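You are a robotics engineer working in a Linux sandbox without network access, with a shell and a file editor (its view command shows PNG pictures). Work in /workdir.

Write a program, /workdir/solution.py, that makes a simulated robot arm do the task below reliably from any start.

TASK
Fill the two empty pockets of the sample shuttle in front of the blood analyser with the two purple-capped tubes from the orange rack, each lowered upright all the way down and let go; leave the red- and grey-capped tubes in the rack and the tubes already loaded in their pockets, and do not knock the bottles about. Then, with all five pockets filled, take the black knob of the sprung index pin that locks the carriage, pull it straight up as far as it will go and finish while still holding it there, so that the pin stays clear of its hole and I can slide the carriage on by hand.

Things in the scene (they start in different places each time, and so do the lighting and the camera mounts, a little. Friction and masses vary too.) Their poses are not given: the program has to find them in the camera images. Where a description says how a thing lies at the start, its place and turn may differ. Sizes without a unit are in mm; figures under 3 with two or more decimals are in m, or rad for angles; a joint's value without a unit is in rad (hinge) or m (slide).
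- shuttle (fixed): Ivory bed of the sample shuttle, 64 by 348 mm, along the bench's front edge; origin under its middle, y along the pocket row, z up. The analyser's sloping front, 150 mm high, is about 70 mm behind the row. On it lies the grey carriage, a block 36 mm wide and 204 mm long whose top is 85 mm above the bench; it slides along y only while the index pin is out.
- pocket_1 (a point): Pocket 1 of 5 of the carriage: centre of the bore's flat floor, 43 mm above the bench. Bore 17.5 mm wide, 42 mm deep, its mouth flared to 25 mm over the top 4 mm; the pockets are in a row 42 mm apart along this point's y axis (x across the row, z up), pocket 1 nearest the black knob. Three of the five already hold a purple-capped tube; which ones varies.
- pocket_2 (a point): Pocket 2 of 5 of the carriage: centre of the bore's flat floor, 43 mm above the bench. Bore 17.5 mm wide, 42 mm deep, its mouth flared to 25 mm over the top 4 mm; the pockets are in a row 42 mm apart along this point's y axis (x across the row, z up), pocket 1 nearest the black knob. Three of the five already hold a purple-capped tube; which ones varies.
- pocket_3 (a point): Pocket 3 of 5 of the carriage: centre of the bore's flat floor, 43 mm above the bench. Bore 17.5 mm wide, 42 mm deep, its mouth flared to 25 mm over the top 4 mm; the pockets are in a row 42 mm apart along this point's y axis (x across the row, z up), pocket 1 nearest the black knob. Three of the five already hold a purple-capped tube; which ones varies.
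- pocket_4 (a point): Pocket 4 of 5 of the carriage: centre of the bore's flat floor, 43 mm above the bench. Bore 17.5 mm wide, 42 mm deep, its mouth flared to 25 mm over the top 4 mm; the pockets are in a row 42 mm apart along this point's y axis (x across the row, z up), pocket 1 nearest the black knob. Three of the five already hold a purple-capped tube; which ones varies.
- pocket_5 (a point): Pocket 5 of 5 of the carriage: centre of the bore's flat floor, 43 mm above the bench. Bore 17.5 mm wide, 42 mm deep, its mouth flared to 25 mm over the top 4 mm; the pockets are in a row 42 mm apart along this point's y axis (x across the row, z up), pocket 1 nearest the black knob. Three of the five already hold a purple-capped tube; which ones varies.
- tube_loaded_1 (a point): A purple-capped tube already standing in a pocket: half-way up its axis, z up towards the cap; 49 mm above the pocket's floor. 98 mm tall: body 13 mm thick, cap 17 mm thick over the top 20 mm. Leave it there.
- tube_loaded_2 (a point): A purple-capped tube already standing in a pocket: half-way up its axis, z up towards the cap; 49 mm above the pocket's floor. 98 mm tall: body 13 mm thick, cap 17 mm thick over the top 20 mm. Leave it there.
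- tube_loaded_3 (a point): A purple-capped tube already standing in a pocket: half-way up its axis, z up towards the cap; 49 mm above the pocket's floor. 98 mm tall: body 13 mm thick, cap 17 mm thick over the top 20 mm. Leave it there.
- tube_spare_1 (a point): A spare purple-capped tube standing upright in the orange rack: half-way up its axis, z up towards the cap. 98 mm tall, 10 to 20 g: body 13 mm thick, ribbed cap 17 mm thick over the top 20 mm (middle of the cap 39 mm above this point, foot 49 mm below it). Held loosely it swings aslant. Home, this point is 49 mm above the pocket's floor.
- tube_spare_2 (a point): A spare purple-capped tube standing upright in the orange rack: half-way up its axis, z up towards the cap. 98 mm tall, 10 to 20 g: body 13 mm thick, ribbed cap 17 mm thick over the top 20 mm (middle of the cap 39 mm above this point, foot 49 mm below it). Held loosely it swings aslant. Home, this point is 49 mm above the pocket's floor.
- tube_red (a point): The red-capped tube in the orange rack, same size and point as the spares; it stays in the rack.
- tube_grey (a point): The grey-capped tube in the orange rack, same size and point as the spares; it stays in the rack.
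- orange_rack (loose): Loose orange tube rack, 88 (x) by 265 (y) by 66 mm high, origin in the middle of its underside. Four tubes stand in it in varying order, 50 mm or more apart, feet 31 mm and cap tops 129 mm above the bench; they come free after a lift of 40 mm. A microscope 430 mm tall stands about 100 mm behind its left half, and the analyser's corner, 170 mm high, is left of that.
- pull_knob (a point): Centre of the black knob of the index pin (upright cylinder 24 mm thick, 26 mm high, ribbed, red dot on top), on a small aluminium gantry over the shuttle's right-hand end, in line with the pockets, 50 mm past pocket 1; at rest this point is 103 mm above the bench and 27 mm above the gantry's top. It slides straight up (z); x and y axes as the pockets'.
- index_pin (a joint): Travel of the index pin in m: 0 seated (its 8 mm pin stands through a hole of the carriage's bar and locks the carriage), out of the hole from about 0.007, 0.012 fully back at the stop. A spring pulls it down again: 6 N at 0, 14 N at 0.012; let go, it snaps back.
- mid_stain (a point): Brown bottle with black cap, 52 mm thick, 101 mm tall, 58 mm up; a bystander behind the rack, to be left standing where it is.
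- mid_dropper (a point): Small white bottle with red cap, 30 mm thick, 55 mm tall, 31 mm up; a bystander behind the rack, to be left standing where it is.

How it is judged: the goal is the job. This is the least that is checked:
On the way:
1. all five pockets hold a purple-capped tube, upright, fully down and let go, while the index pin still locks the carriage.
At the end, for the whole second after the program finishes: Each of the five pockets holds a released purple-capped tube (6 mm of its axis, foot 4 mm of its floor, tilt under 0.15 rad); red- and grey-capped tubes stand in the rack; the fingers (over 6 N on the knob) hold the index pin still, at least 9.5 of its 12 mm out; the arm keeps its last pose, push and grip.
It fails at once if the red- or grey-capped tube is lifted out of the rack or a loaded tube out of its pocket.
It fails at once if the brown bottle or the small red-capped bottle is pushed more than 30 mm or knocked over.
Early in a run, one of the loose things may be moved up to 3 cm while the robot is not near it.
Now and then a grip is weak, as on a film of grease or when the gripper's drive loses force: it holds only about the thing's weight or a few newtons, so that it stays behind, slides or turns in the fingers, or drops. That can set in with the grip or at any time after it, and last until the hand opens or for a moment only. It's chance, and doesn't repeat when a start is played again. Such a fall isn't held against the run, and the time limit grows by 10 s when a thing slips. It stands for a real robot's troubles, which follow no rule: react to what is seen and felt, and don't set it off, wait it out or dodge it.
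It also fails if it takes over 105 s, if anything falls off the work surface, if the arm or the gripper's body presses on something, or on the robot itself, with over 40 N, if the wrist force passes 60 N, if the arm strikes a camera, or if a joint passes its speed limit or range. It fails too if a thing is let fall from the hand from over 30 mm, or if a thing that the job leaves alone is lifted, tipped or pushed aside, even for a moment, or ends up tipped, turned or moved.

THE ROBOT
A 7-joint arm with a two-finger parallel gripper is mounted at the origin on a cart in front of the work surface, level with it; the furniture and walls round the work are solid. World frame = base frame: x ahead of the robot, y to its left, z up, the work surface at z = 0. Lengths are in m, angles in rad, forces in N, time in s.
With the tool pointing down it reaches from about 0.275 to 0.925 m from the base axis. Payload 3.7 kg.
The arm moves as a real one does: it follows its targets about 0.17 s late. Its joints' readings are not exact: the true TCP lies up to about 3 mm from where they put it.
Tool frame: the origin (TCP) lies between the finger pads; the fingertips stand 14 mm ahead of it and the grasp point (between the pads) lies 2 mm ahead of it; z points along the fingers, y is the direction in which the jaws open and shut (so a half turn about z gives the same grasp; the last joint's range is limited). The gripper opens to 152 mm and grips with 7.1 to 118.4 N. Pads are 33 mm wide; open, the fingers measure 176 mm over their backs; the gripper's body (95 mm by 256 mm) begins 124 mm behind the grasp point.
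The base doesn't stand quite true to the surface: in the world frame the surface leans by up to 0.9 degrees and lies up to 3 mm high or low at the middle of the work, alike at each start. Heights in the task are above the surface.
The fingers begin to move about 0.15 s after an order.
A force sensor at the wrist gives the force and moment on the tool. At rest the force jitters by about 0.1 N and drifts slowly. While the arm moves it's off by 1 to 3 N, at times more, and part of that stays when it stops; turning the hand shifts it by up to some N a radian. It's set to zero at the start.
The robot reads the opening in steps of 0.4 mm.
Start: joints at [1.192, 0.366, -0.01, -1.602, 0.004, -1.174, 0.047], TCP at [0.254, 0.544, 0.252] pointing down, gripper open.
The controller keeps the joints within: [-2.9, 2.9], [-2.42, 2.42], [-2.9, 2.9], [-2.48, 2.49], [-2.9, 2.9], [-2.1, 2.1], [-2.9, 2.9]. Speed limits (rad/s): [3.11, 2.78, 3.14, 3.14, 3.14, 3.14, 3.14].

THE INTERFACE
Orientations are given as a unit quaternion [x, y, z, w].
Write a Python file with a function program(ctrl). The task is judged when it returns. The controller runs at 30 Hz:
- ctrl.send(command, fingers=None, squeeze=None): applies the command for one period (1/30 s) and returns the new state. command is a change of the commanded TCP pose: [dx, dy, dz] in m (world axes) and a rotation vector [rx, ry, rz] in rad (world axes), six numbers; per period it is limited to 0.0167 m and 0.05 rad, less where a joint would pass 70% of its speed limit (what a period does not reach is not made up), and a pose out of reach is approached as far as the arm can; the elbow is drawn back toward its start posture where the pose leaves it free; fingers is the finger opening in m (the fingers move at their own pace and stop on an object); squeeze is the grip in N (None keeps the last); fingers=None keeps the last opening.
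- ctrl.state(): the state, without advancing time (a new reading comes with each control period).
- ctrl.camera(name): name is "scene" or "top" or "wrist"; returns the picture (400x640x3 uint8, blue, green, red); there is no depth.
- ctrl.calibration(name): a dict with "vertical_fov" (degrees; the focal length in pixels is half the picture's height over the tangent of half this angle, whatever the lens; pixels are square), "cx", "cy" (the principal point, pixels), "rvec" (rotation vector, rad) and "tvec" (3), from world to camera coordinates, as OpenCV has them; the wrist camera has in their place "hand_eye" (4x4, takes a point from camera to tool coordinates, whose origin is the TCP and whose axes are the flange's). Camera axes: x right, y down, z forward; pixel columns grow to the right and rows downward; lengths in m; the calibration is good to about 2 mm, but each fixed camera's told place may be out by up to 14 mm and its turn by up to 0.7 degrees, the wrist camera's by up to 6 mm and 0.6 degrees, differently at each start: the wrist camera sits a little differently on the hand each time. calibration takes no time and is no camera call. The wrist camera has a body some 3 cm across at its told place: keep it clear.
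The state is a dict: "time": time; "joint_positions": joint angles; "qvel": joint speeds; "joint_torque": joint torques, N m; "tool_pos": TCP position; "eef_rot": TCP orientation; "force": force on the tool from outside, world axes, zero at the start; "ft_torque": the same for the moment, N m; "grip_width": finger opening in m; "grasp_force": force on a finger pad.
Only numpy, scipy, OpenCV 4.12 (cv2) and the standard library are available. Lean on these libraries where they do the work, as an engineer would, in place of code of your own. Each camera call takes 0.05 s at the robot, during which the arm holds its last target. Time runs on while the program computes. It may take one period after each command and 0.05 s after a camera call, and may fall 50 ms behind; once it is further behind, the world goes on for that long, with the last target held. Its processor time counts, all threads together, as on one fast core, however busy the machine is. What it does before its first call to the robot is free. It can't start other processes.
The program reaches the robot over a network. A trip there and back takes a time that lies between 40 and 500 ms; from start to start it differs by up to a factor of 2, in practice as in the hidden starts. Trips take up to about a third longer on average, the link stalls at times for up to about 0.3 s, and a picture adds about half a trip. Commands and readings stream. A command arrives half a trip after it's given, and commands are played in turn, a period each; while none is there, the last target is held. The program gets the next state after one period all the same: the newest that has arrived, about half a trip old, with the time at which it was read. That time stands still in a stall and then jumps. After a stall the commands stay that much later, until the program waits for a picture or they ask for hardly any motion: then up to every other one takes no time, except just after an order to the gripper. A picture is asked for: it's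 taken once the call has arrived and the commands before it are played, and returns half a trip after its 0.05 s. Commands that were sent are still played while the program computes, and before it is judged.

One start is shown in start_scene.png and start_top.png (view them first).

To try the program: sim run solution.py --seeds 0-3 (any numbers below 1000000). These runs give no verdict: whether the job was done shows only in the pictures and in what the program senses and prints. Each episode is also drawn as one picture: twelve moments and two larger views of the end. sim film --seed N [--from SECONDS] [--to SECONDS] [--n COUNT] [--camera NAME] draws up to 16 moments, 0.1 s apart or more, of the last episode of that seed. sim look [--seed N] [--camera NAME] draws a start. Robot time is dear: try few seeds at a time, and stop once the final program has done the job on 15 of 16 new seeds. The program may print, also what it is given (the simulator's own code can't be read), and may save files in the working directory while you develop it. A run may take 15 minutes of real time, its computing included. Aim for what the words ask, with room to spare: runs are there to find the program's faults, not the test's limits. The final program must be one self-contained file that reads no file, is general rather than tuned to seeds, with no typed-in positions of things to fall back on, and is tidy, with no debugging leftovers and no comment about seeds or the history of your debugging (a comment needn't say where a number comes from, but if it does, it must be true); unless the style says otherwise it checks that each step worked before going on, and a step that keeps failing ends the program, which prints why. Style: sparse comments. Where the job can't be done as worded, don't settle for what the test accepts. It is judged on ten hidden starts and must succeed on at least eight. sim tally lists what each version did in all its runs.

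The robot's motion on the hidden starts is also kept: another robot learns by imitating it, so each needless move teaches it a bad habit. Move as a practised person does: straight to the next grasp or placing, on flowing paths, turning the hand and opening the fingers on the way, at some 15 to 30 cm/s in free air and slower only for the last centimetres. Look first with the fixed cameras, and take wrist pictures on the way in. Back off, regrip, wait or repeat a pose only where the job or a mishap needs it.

View /workdir/start_scene.png

View /workdir/start_top.png

```bash
cd /workdir; ls -la; sim --help; sim run --help; sim look --help; sim film --help; nproc; python3 -c "import cv2,scipy,numpy;print(cv2.__version__,scipy.__version__,numpy.__version__)"
```

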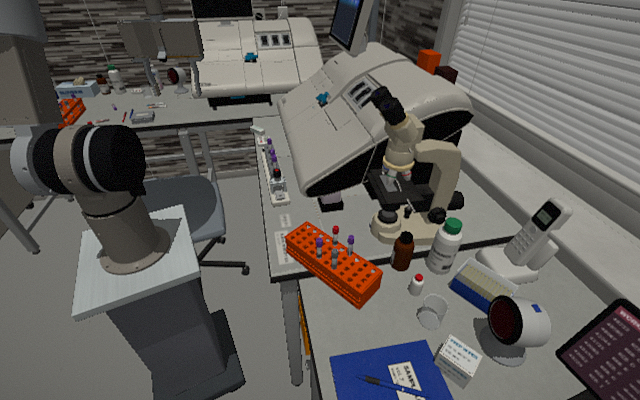

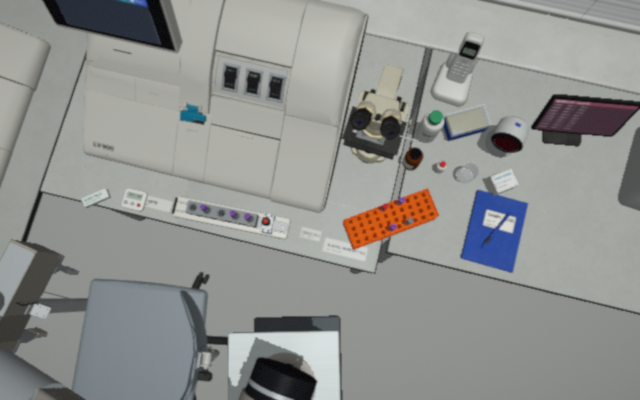

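```text
total 752
drwxr-xr-x  3 agent agent   4096 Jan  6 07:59 .
drwxr-xr-x 23 root  root    4096 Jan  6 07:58 ..
drwxr-xr-x  2 agent agent   4096 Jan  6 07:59 pics
-rw-r--r--  1 agent agent 460779 Jan  1  1970 start_scene.png
-rw-r--r--  1 agent agent 291259 Jan  1  1970 start_top.png
usage: sim [-h] {run,look,film,tally} ...

positional arguments:
  {run,look,film,tally}

options:
  -h, --help            show this help message and exit
usage: sim run [-h] [--seeds SEEDS] [--film] program

positional arguments:
  program

options:
  -h, --help     show this help message and exit
  --seeds SEEDS
  --film
usage: sim look [-h] [--seed SEED] [--camera CAMERA]

options:
  -h, --help       show this help message and exit
  --seed SEED
  --camera CAMERA
usage: sim film [-h] [--seed SEED] [--from START] [--to STOP] [--n N]
                [--camera CAMERA]

options:
  -h, --help       show this help message and exit
  --seed SEED
  --from START
  --to STOP
  --n N
  --camera CAMERA
4
4.12.0 1.16.1 2.3.5
```

```bash
cd /workdir; mkdir -p d; cat > probe.py <<'E'
import numpy as np, cv2, pickle, time
def program(ctrl):
    s=ctrl.state(); print(s)
    out={'s':s}
    for n in ('top','scene','wrist'):
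        out[n]=ctrl.camera(n); out['c'+n]=ctrl.calibration(n); print(n,out['c'+n], ctrl.state()['time'])
    pickle.dump(out,open('d/p%d.pkl'%(time.time()*10),'wb'))
E
sim run probe.py --seeds 0-5; ls d pics
```

```text
seed 0: ran (1.93 s)
  peaks (forces smoothed over 0.04 s; joint_speed as a share of its limit): {'wrist_N': 0.03, 'joint_speed': 0.0}
  printed:
    {'time': 0.0, 'joint_positions': array([ 1.19181261,  0.36685878, -0.00999486, -1.60257602,  0.00403501,
           -1.17370156,  0.04680219]), 'qvel': array([-1.04017042e-03, -4.69415774e-04, -8.93326818e-04, -6.05117593e-05,
            7.37332834e-04,  1.84996756e-03,  2.94325325e-04]), 'joint_torque': array([-5.27367139e-01, -6.67342667e+01, -2.60804043e+00,  2.87311669e+01,
           -1.18744340e+00, -9.98139788e-03,  3.47093691e-02]), 'tool_pos': array([0.25352808, 0.54327066, 0.25175857]), 'eef_rot': array([ 8.43485078e-01,  5.37152062e-01, -6.61503536e-04,  3.84368071e-04]), 'force': array([0., 0., 0.]), 'ft_torque': array([-0.00289391, -0.00187189, -0.0043529 ]), 'grasp_force': 0.0, 'grip_width': 0.1524}
    top {'vertical_fov': 40.51731926617301, 'cx': 321.2591040444733, 'cy': 198.56543353147322, 'rvec': array([ 2.12842018, -2.13503438,  0.18368215]), 'tvec': array([-0.10340318,  0.54616944,  1.54370289])} 0.1583
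    scene {'vertical_fov': 66.35208261398785, 'cx': 314.76373792211933, 'cy': 193.09776796443498, 'rvec': array([ 2.16289476, -0.56626711,  0.22390061]), 'tvec': array([-0.50771923,  0.16615298,  0.90571229])} 0.3833
    wrist {'vertical_fov': 51.25100691526136, 'cx': 319.6232741319384, 'cy': 192.961895437303, 'hand_eye': array([[-4.39851015e-04, -9.82291869e-01, -1.87356587e-01,
             6.69058140e-02],
           [ 9.99999691e-01, -3.10030976e-04, -7.22205579e-04,
            -1.20592763e-02],
           [ 6.51330323e-04, -1.87356847e-01,  9.82291702e-01,
            -2.28725279e-01],
           [ 0.00000000e+00,  0.00000000e+00,  0.00000000e+00,
             1.00000000e+00]])} 0.5833
seed 1: ran (1.92 s)
  peaks (forces smoothed over 0.04 s; joint_speed as a share of its limit): {'wrist_N': 0.03, 'joint_speed': 0.0}
  printed:
    {'time': 0.0, 'joint_positions': array([ 1.19181404,  0.36686009, -0.00999686, -1.60257745,  0.00403541,
           -1.17369777,  0.04679935]), 'qvel': array([-8.82002476e-04, -6.77258263e-05,  1.17028121e-03,  8.75202043e-04,
            8.73105263e-04,  1.02895244e-03,  6.04205158e-04]), 'joint_torque': array([-5.22303152e-01, -6.66965858e+01, -2.58992586e+00,  2.87760218e+01,
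           -1.15387775e+00,  4.49069791e-03,  3.41193879e-02]), 'tool_pos': array([0.25352839, 0.543271  , 0.25175727]), 'eef_rot': array([ 8.43484478e-01,  5.37153006e-01, -6.60967591e-04,  3.84209237e-04]), 'force': array([0., 0., 0.]), 'ft_torque': array([ 0.00429549, -0.00982787,  0.00290768]), 'grasp_force': 0.0, 'grip_width': 0.1524}
    top {'vertical_fov': 40.51731926617301, 'cx': 321.2591040444733, 'cy': 198.56543353147322, 'rvec': array([ 2.12053324, -2.16159518,  0.15914059]), 'tvec': array([-0.09972048,  0.50485098,  1.54555957])} 0.15
    scene {'vertical_fov': 66.35208261398785, 'cx': 314.76373792211933, 'cy': 193.09776796443498, 'rvec': array([ 2.16678767, -0.54968761,  0.2560003 ]), 'tvec': array([-0.53423971,  0.17004193,  0.87147225])} 0.3583
    wrist {'vertical_fov': 51.25100691526136, 'cx': 319.6232741319384, 'cy': 192.961895437303, 'hand_eye': array([[-4.39851015e-04, -9.82291869e-01, -1.87356587e-01,
             6.69055818e-02],
           [ 9.99999691e-01, -3.10030976e-04, -7.22205579e-04,
            -1.20602141e-02],
           [ 6.51330323e-04, -1.87356847e-01,  9.82291702e-01,
            -2.28730562e-01],
           [ 0.00000000e+00,  0.00000000e+00,  0.00000000e+00,
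             1.00000000e+00]])} 0.5583
seed 2: ran (2.13 s)
  peaks (forces smoothed over 0.04 s; joint_speed as a share of its limit): {'wrist_N': 0.03, 'joint_speed': 0.0}
  printed:
    {'time': 0.0, 'joint_positions': array([ 1.19181597,  0.36686014, -0.00999594, -1.60257616,  0.00403385,
           -1.17369662,  0.04680031]), 'qvel': array([ 0.00071571,  0.00036383,  0.00065066, -0.00084905,  0.00073958,
            0.00047706,  0.00026986]), 'joint_torque': array([-5.28046917e-01, -6.67311726e+01, -2.64624291e+00,  2.87307559e+01,
           -1.17712032e+00, -7.42405055e-03, -6.04845434e-03]), 'tool_pos': array([0.25352788, 0.5432727 , 0.25175779]), 'eef_rot': array([ 8.43483822e-01,  5.37154037e-01, -6.59671332e-04,  3.83973827e-04]), 'force': array([0., 0., 0.]), 'ft_torque': array([ 0.0010818 ,  0.00564384, -0.00307385]), 'grasp_force': 0.0, 'grip_width': 0.1524}
    top {'vertical_fov': 40.51731926617301, 'cx': 321.2591040444733, 'cy': 198.56543353147322, 'rvec': array([ 2.09391432, -2.16060461,  0.17417025]), 'tvec': array([-0.09694684,  0.53817685,  1.57376524])} 0.2
    scene {'vertical_fov': 66.35208261398785, 'cx': 314.76373792211933, 'cy': 193.09776796443498, 'rvec': array([ 2.17889971, -0.53873907,  0.25254365]), 'tvec': array([-0.51361408,  0.14594719,  0.89960115])} 0.475
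    wrist {'vertical_fov': 51.25100691526136, 'cx': 319.6232741319384, 'cy': 192.961895437303, 'hand_eye': array([[-4.39851015e-04, -9.82291869e-01, -1.87356587e-01,
             6.68981074e-02],
           [ 9.99999691e-01, -3.10030976e-04, -7.22205579e-04,
            -1.20592678e-02],
           [ 6.51330323e-04, -1.87356847e-01,  9.82291702e-01,
            -2.28737133e-01],
           [ 0.00000000e+00,  0.00000000e+00,  0.00000000e+00,
             1.00000000e+00]])} 0.75
seed 3: ran (2.04 s)
  peaks (forces smoothed over 0.04 s; joint_speed as a share of its limit): {'wrist_N': 0.03, 'joint_speed': 0.0}
  printed:
    {'time': 0.0, 'joint_positions': array([ 1.19181458,  0.36685988, -0.00999737, -1.60257632,  0.00403734,
           -1.17369852,  0.04680076]), 'qvel': array([ 0.00015112,  0.0005773 , -0.000211  , -0.00059721,  0.00021556,
           -0.00045018,  0.00012881]), 'joint_torque': array([-4.89791007e-01, -6.67150816e+01, -2.62657014e+00,  2.86963438e+01,
           -1.17809995e+00,  1.44468747e-02,  4.19835476e-02]), 'tool_pos': array([0.25352782, 0.54327154, 0.25175779]), 'eef_rot': array([ 8.43485038e-01,  5.37152125e-01, -6.61188672e-04,  3.83387126e-04]), 'force': array([0., 0., 0.]), 'ft_torque': array([-0.00285883, -0.00397429, -0.00607739]), 'grasp_force': 0.0, 'grip_width': 0.1524}
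    top {'vertical_fov': 40.51731926617301, 'cx': 321.2591040444733, 'cy': 198.56543353147322, 'rvec': array([ 2.12651802, -2.15240216,  0.16866746]), 'tvec': array([-0.1186257 ,  0.5258434 ,  1.57165151])} 0.1833
    scene {'vertical_fov': 66.35208261398785, 'cx': 314.76373792211933, 'cy': 193.09776796443498, 'rvec': array([ 2.18580821, -0.48736109,  0.25997952]), 'tvec': array([-0.5120446 ,  0.14536414,  0.89479908])} 0.4333
    wrist {'vertical_fov': 51.25100691526136, 'cx': 319.6232741319384, 'cy': 192.961895437303, 'hand_eye': array([[-4.39851015e-04, -9.82291869e-01, -1.87356587e-01,
             6.69034135e-02],
           [ 9.99999691e-01, -3.10030976e-04, -7.22205579e-04,
            -1.20591616e-02],
           [ 6.51330323e-04, -1.87356847e-01,  9.82291702e-01,
            -2.28728254e-01],
           [ 0.00000000e+00,  0.00000000e+00,  0.00000000e+00,
             1.00000000e+00]])} 0.6667
seed 4: ran (2.09 s)
  peaks (forces smoothed over 0.04 s; joint_speed as a share of its limit): {'wrist_N': 0.03, 'joint_speed': 0.0}
  printed:
    {'time': 0.0, 'joint_positions': array([ 1.19181438,  0.36686015, -0.00999634, -1.60257517,  0.00403571,
           -1.17369862,  0.04679765]), 'qvel': array([-2.71272734e-04, -5.01777739e-04, -4.94107161e-04,  1.94582117e-04,
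            6.30392181e-04, -8.73043130e-06,  1.26000804e-04]), 'joint_torque': array([-5.14524480e-01, -6.67616679e+01, -2.64033996e+00,  2.87376662e+01,
           -1.19524145e+00,  4.21820541e-02, -1.51766415e-02]), 'tool_pos': array([0.25352821, 0.54327217, 0.25175812]), 'eef_rot': array([ 8.43483829e-01,  5.37154025e-01, -6.60543801e-04,  3.83626330e-04]), 'force': array([0., 0., 0.]), 'ft_torque': array([ 0.01128824, -0.00810768,  0.01212228]), 'grasp_force': 0.0, 'grip_width': 0.1524}
    top {'vertical_fov': 40.51731926617301, 'cx': 321.2591040444733, 'cy': 198.56543353147322, 'rvec': array([ 2.09145728, -2.17208316,  0.18806956]), 'tvec': array([-0.10408233,  0.54277389,  1.52597473])} 0.2
    scene {'vertical_fov': 66.35208261398785, 'cx': 314.76373792211933, 'cy': 193.09776796443498, 'rvec': array([ 2.20897579, -0.55182006,  0.24613305]), 'tvec': array([-0.52092685,  0.1541575 ,  0.89605458])} 0.4583
    wrist {'vertical_fov': 51.25100691526136, 'cx': 319.6232741319384, 'cy': 192.961895437303, 'hand_eye': array([[-4.39851015e-04, -9.82291869e-01, -1.87356587e-01,
             6.69080371e-02],
           [ 9.99999691e-01, -3.10030976e-04, -7.22205579e-04,
            -1.20609709e-02],
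           [ 6.51330323e-04, -1.87356847e-01,  9.82291702e-01,
            -2.28730906e-01],
           [ 0.00000000e+00,  0.00000000e+00,  0.00000000e+00,
             1.00000000e+00]])} 0.7167
seed 5: ran (1.94 s)
  peaks (forces smoothed over 0.04 s; joint_speed as a share of its limit): {'wrist_N': 0.03, 'joint_speed': 0.0}
  printed:
    {'time': 0.0, 'joint_positions': array([ 1.19181469,  0.36685863, -0.00999672, -1.60257851,  0.00403598,
           -1.17370042,  0.04679722]), 'qvel': array([-4.89066614e-04, -9.80245235e-04,  3.31370502e-04, -7.73730230e-05,
            6.92322666e-04, -1.15624416e-03, -5.01111618e-04]), 'joint_torque': array([-4.98807882e-01, -6.67708200e+01, -2.60580484e+00,  2.86789995e+01,
           -1.20204105e+00, -1.67820346e-02,  5.00863643e-02]), 'tool_pos': array([0.25352718, 0.54326983, 0.25175769]), 'eef_rot': array([ 8.43483753e-01,  5.37154142e-01, -6.62058620e-04,  3.84614839e-04]), 'force': array([0., 0., 0.]), 'ft_torque': array([-0.00095399,  0.00255352,  0.00409332]), 'grasp_force': 0.0, 'grip_width': 0.1524}
    top {'vertical_fov': 40.51731926617301, 'cx': 321.2591040444733, 'cy': 198.56543353147322, 'rvec': array([ 2.10080692, -2.15428491,  0.19273084]), 'tvec': array([-0.10801817,  0.53490803,  1.55883155])} 0.1667
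    scene {'vertical_fov': 66.35208261398785, 'cx': 314.76373792211933, 'cy': 193.09776796443498, 'rvec': array([ 2.14972785, -0.5725793 ,  0.25832753]), 'tvec': array([-0.52523329,  0.19563015,  0.8612377 ])} 0.375
    wrist {'vertical_fov': 51.25100691526136, 'cx': 319.6232741319384, 'cy': 192.961895437303, 'hand_eye': array([[-4.39851015e-04, -9.82291869e-01, -1.87356587e-01,
             6.68980214e-02],
           [ 9.99999691e-01, -3.10030976e-04, -7.22205579e-04,
            -1.20586039e-02],
           [ 6.51330323e-04, -1.87356847e-01,  9.82291702e-01,
            -2.28733622e-01],
           [ 0.00000000e+00,  0.00000000e+00,  0.00000000e+00,
             1.00000000e+00]])} 0.5917
6 run
d:
p17992224126.pkl
p17992224127.pkl
p17992224128.pkl
p17992224129.pkl
p17992224200.pkl
p17992224208.pkl

pics:
```

```bash
cd /workdir; cat > v.py <<'E'
import pickle,glob,cv2,numpy as np
P=[pickle.load(open(f,'rb')) for f in sorted(glob.glob('d/p*.pkl'))]
def grid(ims,c): return np.vstack([np.hstack(ims[i:i+c]) for i in range(0,len(ims),c)])
cv2.imwrite('a.png',grid([cv2.resize(p['top'][130:300,130:490],None,fx=2.6,fy=2.6,interpolation=cv2.INTER_CUBIC) for p in P],2))
cv2.imwrite('b.png',grid([cv2.resize(p['scene'][110:320,210:450],None,fx=2.7,fy=2.7,interpolation=cv2.INTER_CUBIC) for p in P],3))
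cv2.imwrite('c.png',grid([p['wrist'] for p in P],2))
for p in P:
  for n in('top','scene'):
    c=p['c'+n];R=cv2.Rodrigues(c['rvec'])[0];print(n,-R.T@c['tvec'])
E
python3 v.py
```

View /workdir/a.png

View /workdir/b.png

View /workdir/c.png

```text
top [ 0.27395806 -0.10445008  1.61432619]
scene [ 0.18044603 -0.79589194  0.66309548]
top [ 0.26373888 -0.11210335  1.60357342]
scene [ 0.20003054 -0.77516214  0.65795262]
top [ 0.2716339  -0.12343194  1.6345187 ]
scene [ 0.18542507 -0.77627209  0.66858432]
top [ 0.25737857 -0.12351491  1.64142328]
scene [ 0.17322405 -0.78974721  0.66383357]
top [ 0.24474144 -0.11636437  1.62920572]
scene [ 0.19114681 -0.76317175  0.66098662]
top [ 0.26750466 -0.11504694  1.59663426]
scene [ 0.19122992 -0.76791684  0.68686096]
```

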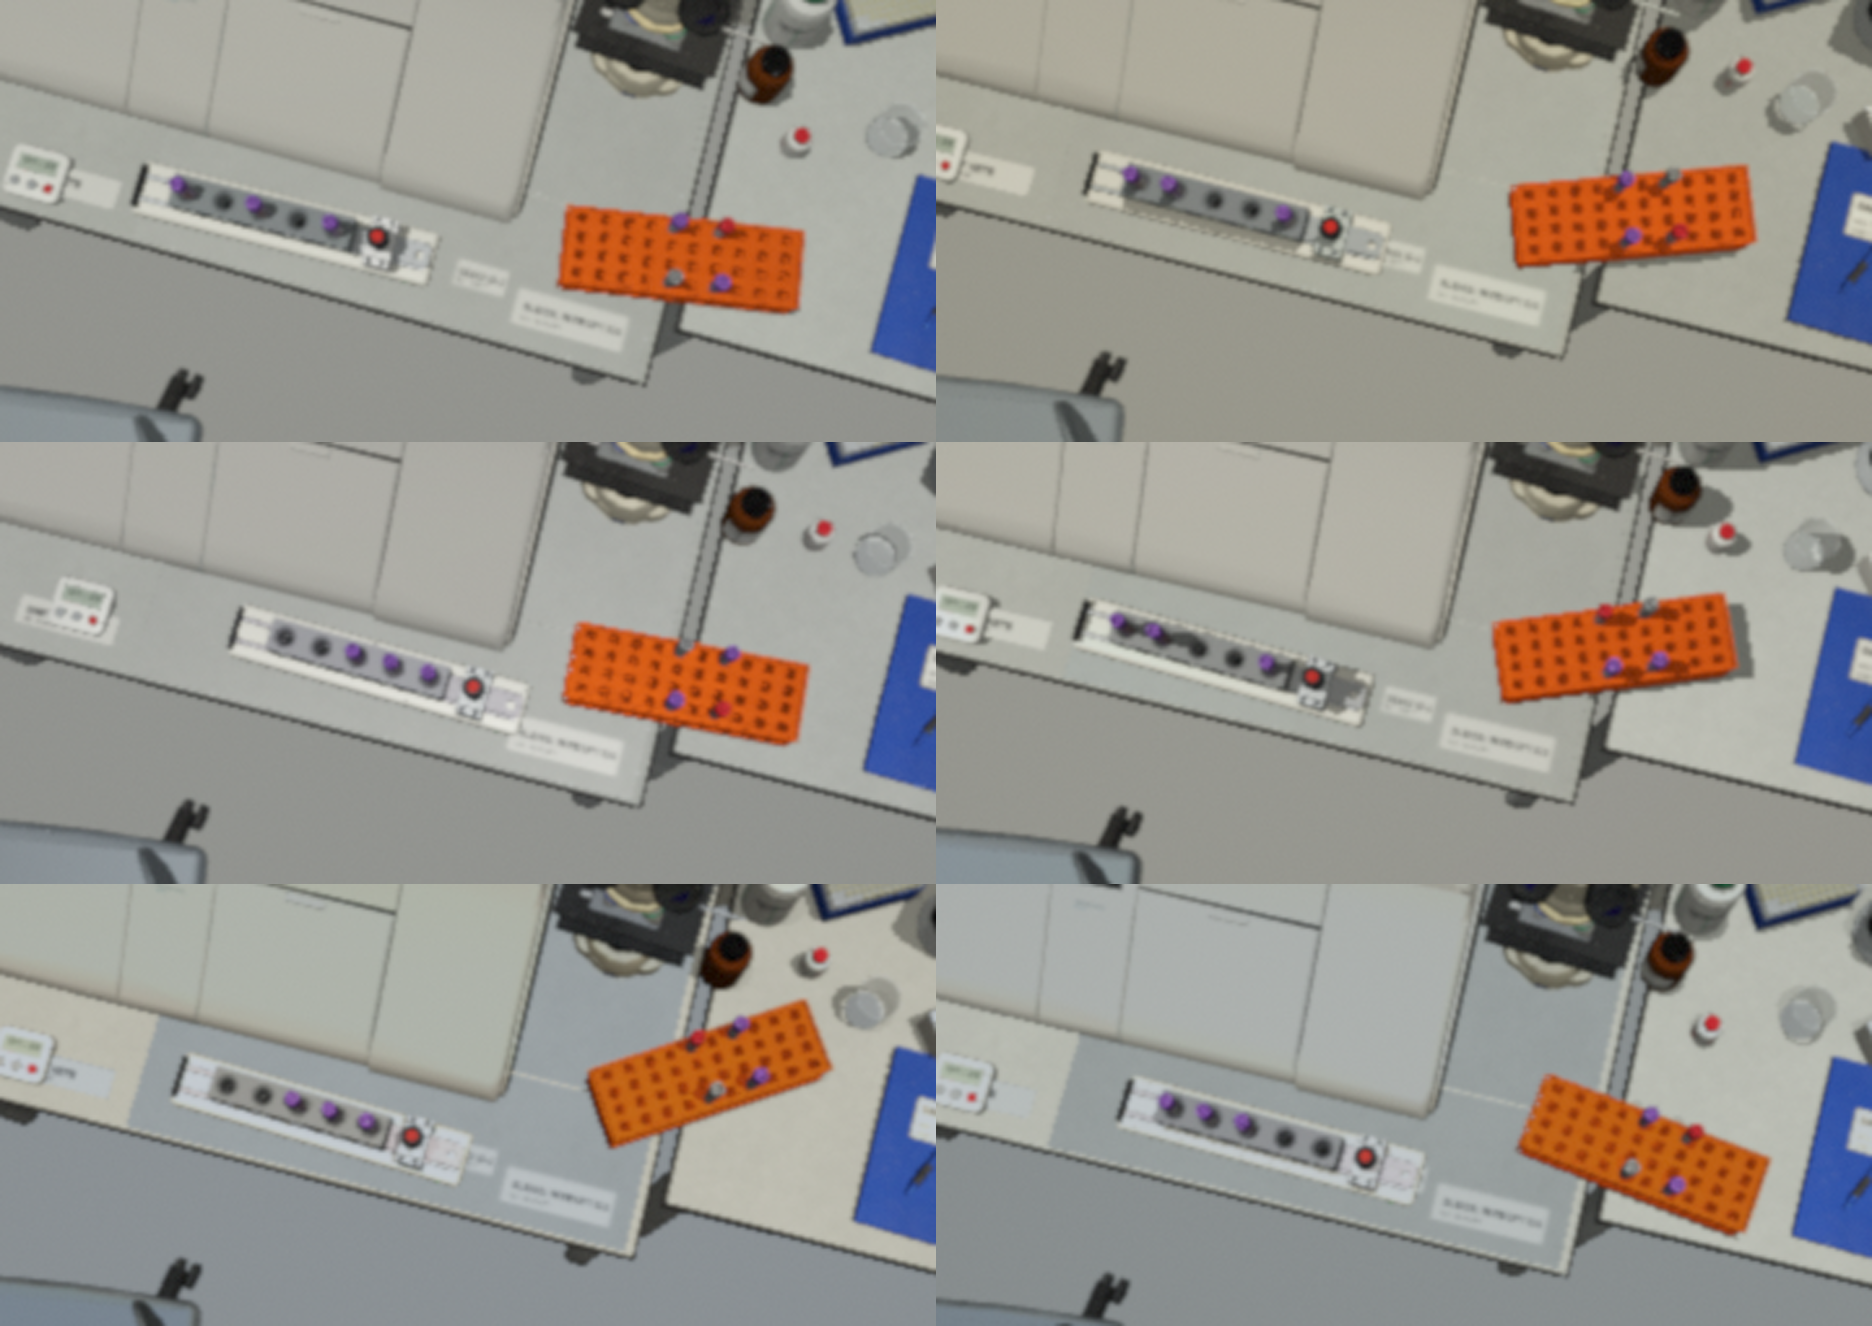

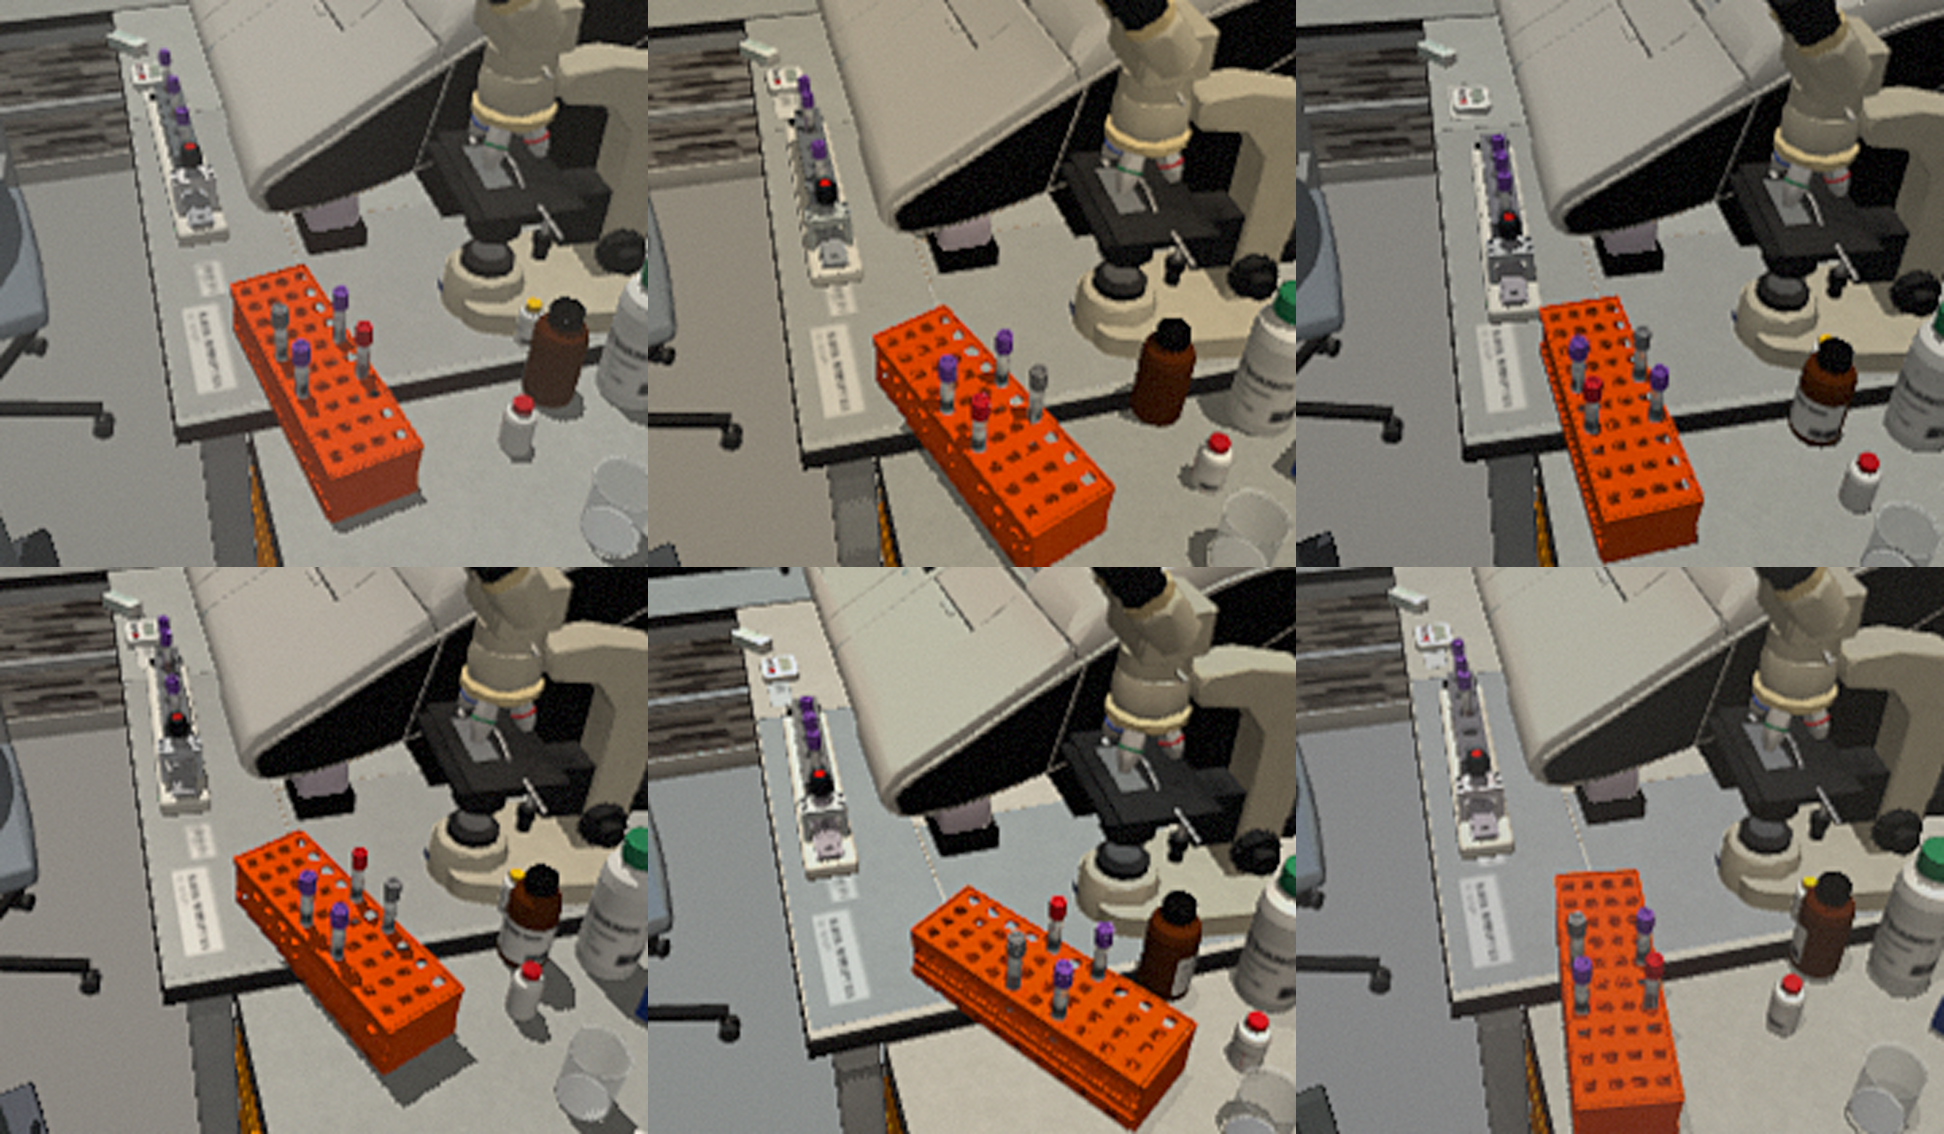

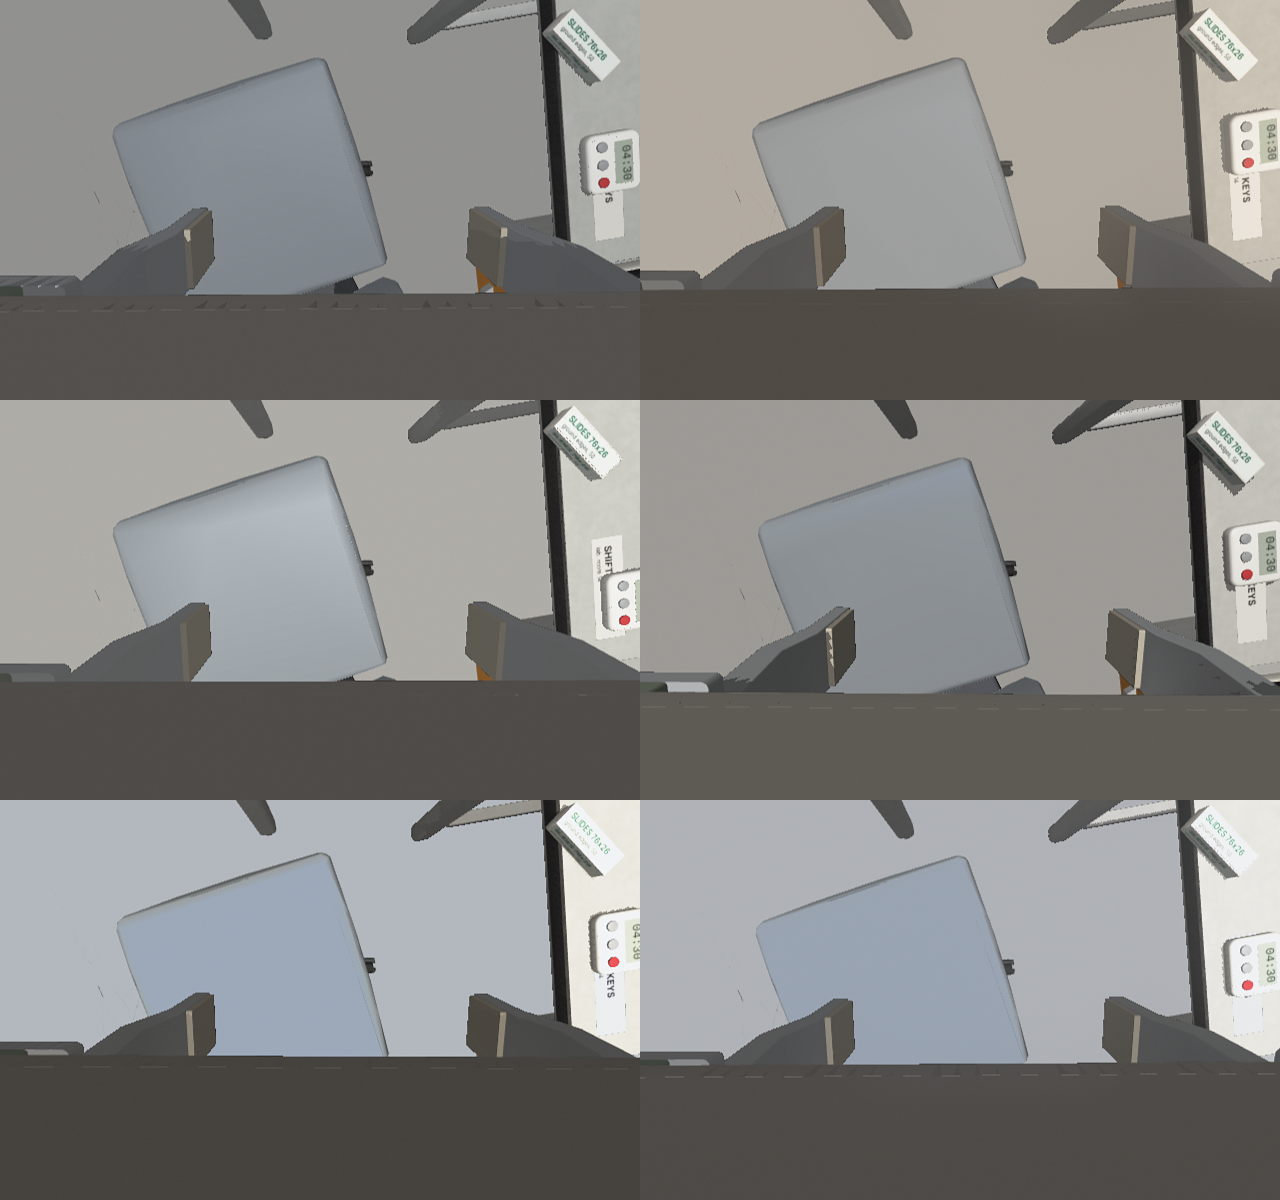

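```bash
cd /workdir; cat > v2.py <<'E'
import pickle,glob,cv2,numpy as np
P=[pickle.load(open(f,'rb')) for f in sorted(glob.glob('d/p*.pkl'))]
def back(c,uv,z):
    f=200/np.tan(np.radians(c['vertical_fov'])/2);R=cv2.Rodrigues(c['rvec'])[0];o=-R.T@c['tvec']
    d=R.T@np.array([(uv[0]-c['cx'])/f,(uv[1]-c['cy'])/f,1]);return o+d*(z-o[2])/d[2]
for p in P:
    h=cv2.cvtColor(p['top'],cv2.COLOR_BGR2HSV)
    print()
    for nm,m in (('pur',cv2.inRange(h,(122,70,50),(155,255,255))),('red',cv2.inRange(h,(170,120,90),(180,255,255))|cv2.inRange(h,(0,120,90),(3,255,255)))):
        n,l,st,ce=cv2.connectedComponentsWithStats(m)
        for i in range(1,n):
            if st[i,4]>3: print(nm,st[i,4],ce[i].round(1),back(p['ctop'],ce[i],.125).round(3),np.median(h[l==i],0))
p=P[0]
cv2.imwrite('a.png',np.hstack([cv2.resize(p['top'][0:260,200:460],None,fx=3.5,fy=3.5,interpolation=cv2.INTER_CUBIC),cv2.resize(p['scene'][20:280,240:500],None,fx=3.5,fy=3.5,interpolation=cv2.INTER_CUBIC)]))
E
python3 v2.py
```

View /workdir/a.png

```text

pur 11 [369.2 125.5] [ 0.744 -0.243  0.125] [123. 146.  52.]
pur 29 [198.3 200.7] [0.527 0.238 0.125] [136. 112. 143.]
pur 31 [227.4 208. ] [0.506 0.156 0.125] [136. 111. 142.]
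pur 30 [256.6 215.4] [0.486 0.074 0.125] [135.  113.5 142.5]
pur 25 [391.1 214.4] [ 0.487 -0.299  0.125] [137. 117. 139.]
pur 29 [407.1 238.5] [ 0.42  -0.341  0.125] [139. 116. 141.]
red 21 [438. 182.] [ 0.578 -0.433  0.125] [179. 170. 176.]
red 26 [408.9 216.6] [ 0.481 -0.348  0.125] [ 91. 184. 166.]
red 4 [392.5 217.2] [ 0.479 -0.302  0.125] [174.5 138.  118.5]
red 25 [274.6 220.4] [0.471 0.024 0.125] [  1. 175. 156.]
red 11 [409.  236.9] [ 0.424 -0.347  0.125] [175. 144. 167.]

pur 29 [204.6 196.8] [0.501 0.213 0.125] [138. 114. 143.]
pur 23 [394.9 198.4] [ 0.486 -0.313  0.125] [139. 114. 136.]
pur 31 [219.3 200.5] [0.49  0.172 0.125] [138. 105. 141.]
pur 30 [263.4 211.6] [0.456 0.05  0.125] [138.  113.5 141.5]
pur 20 [397.2 220.4] [ 0.425 -0.317  0.125] [139.5 119.5 142. ]
red 22 [440.3 155. ] [ 0.606 -0.444  0.125] [  1.5 173.  182. ]
red 5 [397.6 199.8] [ 0.482 -0.32   0.125] [  2. 152. 180.]
red 27 [281.3 216.6] [0.442 0.001 0.125] [  1. 187. 154.]
red 11 [398.8 219. ] [ 0.429 -0.321  0.125] [176. 143. 173.]
red 27 [415.5 218.9] [ 0.428 -0.367  0.125] [  2. 193. 169.]

pur 10 [362.6 121.2] [ 0.736 -0.247  0.125] [123.  133.5  51. ]
pur 30 [265.6 210.4] [0.479 0.032 0.125] [135.  113.5 150.5]
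pur 22 [410.7 211. ] [ 0.473 -0.376  0.125] [136. 122. 142.]
pur 29 [279.9 214.4] [ 0.467 -0.008  0.125] [135. 113. 144.]
pur 28 [294.2 218.6] [ 0.455 -0.048  0.125] [135.  115.5 143. ]
pur 25 [389.  228.8] [ 0.423 -0.313  0.125] [139. 123. 145.]
red 20 [446.8 162.8] [ 0.61  -0.484  0.125] [179.  176.  180.5]
red 16 [311.5 223.5] [ 0.441 -0.097  0.125] [  1. 163. 174.]
red 7 [387.6 226.4] [ 0.43  -0.309  0.125] [170. 141. 154.]
red 8 [392.1 229.4] [ 0.422 -0.322  0.125] [  2.5 140.  190. ]
red 28 [407.1 232.3] [ 0.413 -0.364  0.125] [ 90.5 192.5 173. ]

pur 28 [199.7 198.6] [0.532 0.232 0.125] [137. 113. 143.]
pur 32 [213.5 202.5] [0.52  0.192 0.125] [136.  111.5 133. ]
pur 26 [407.6 213.9] [ 0.469 -0.356  0.125] [139.5 119.  138. ]
pur 28 [256.8 214.4] [0.482 0.069 0.125] [137.  112.5 142. ]
pur 23 [389.9 216.2] [ 0.464 -0.306  0.125] [138. 114. 139.]
red 21 [434. 164.] [ 0.611 -0.44   0.125] [  1. 174. 179.]
red 25 [386.8 195. ] [ 0.525 -0.301  0.125] [  2. 185. 168.]
red 4 [142.5 201.5] [0.529 0.395 0.125] [  1.  137.  180.5]
red 7 [409.4 210.9] [ 0.478 -0.362  0.125] [177. 141. 180.]
red 13 [390.1 214. ] [ 0.471 -0.307  0.125] [  3. 144. 180.]
red 25 [274.2 219.8] [0.465 0.02  0.125] [  1. 171. 146.]

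pur 8 [360.5 123.8] [ 0.735 -0.24   0.125] [123.  151.   50.5]
pur 24 [414.2 183.5] [ 0.555 -0.386  0.125] [139.5 111.5 143. ]
pur 24 [421.7 203.5] [ 0.497 -0.404  0.125] [140.  119.5 135.5]
pur 29 [242.3 212.7] [0.483 0.102 0.125] [138. 111. 153.]
pur 29 [256.4 216.6] [0.471 0.062 0.125] [138. 113. 152.]
pur 28 [270.5 220.8] [0.458 0.023 0.125] [138.  105.  148.5]
red 21 [445. 157.] [ 0.63  -0.478  0.125] [179. 168. 189.]
red 5 [417.4 184. ] [ 0.553 -0.395  0.125] [172. 138. 153.]
red 25 [397.7 188.6] [ 0.541 -0.338  0.125] [179. 184. 171.]
red 13 [423.  202.1] [ 0.501 -0.407  0.125] [172. 134. 151.]
red 22 [287.9 226.1] [ 0.442 -0.026  0.125] [  1.  157.5 149.5]

pur 9 [358.1 129.3] [ 0.719 -0.235  0.125] [123. 164.  53.]
pur 28 [218.5 213.5] [0.494 0.159 0.125] [136.  112.5 150. ]
pur 32 [232.8 217.4] [0.482 0.12  0.125] [136.  118.5 146.5]
pur 27 [404.3 218.6] [ 0.461 -0.349  0.125] [137. 110. 148.]
pur 31 [247.5 221.3] [0.469 0.08  0.125] [136. 113. 146.]
pur 29 [413.8 245.6] [ 0.386 -0.37   0.125] [139. 115. 152.]
red 21 [428. 183.] [ 0.557 -0.421  0.125] [179. 174. 189.]
red 4 [143.5 211.5] [0.507 0.365 0.125] [179.  137.  187.5]
red 24 [421.4 225. ] [ 0.441 -0.395  0.125] [ 90.5 187.  162.5]
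red 23 [294.6 234.5] [ 0.428 -0.048  0.125] [  1. 168. 153.]
red 8 [412.8 243.2] [ 0.392 -0.368  0.125] [171.  136.5 139.5]
```

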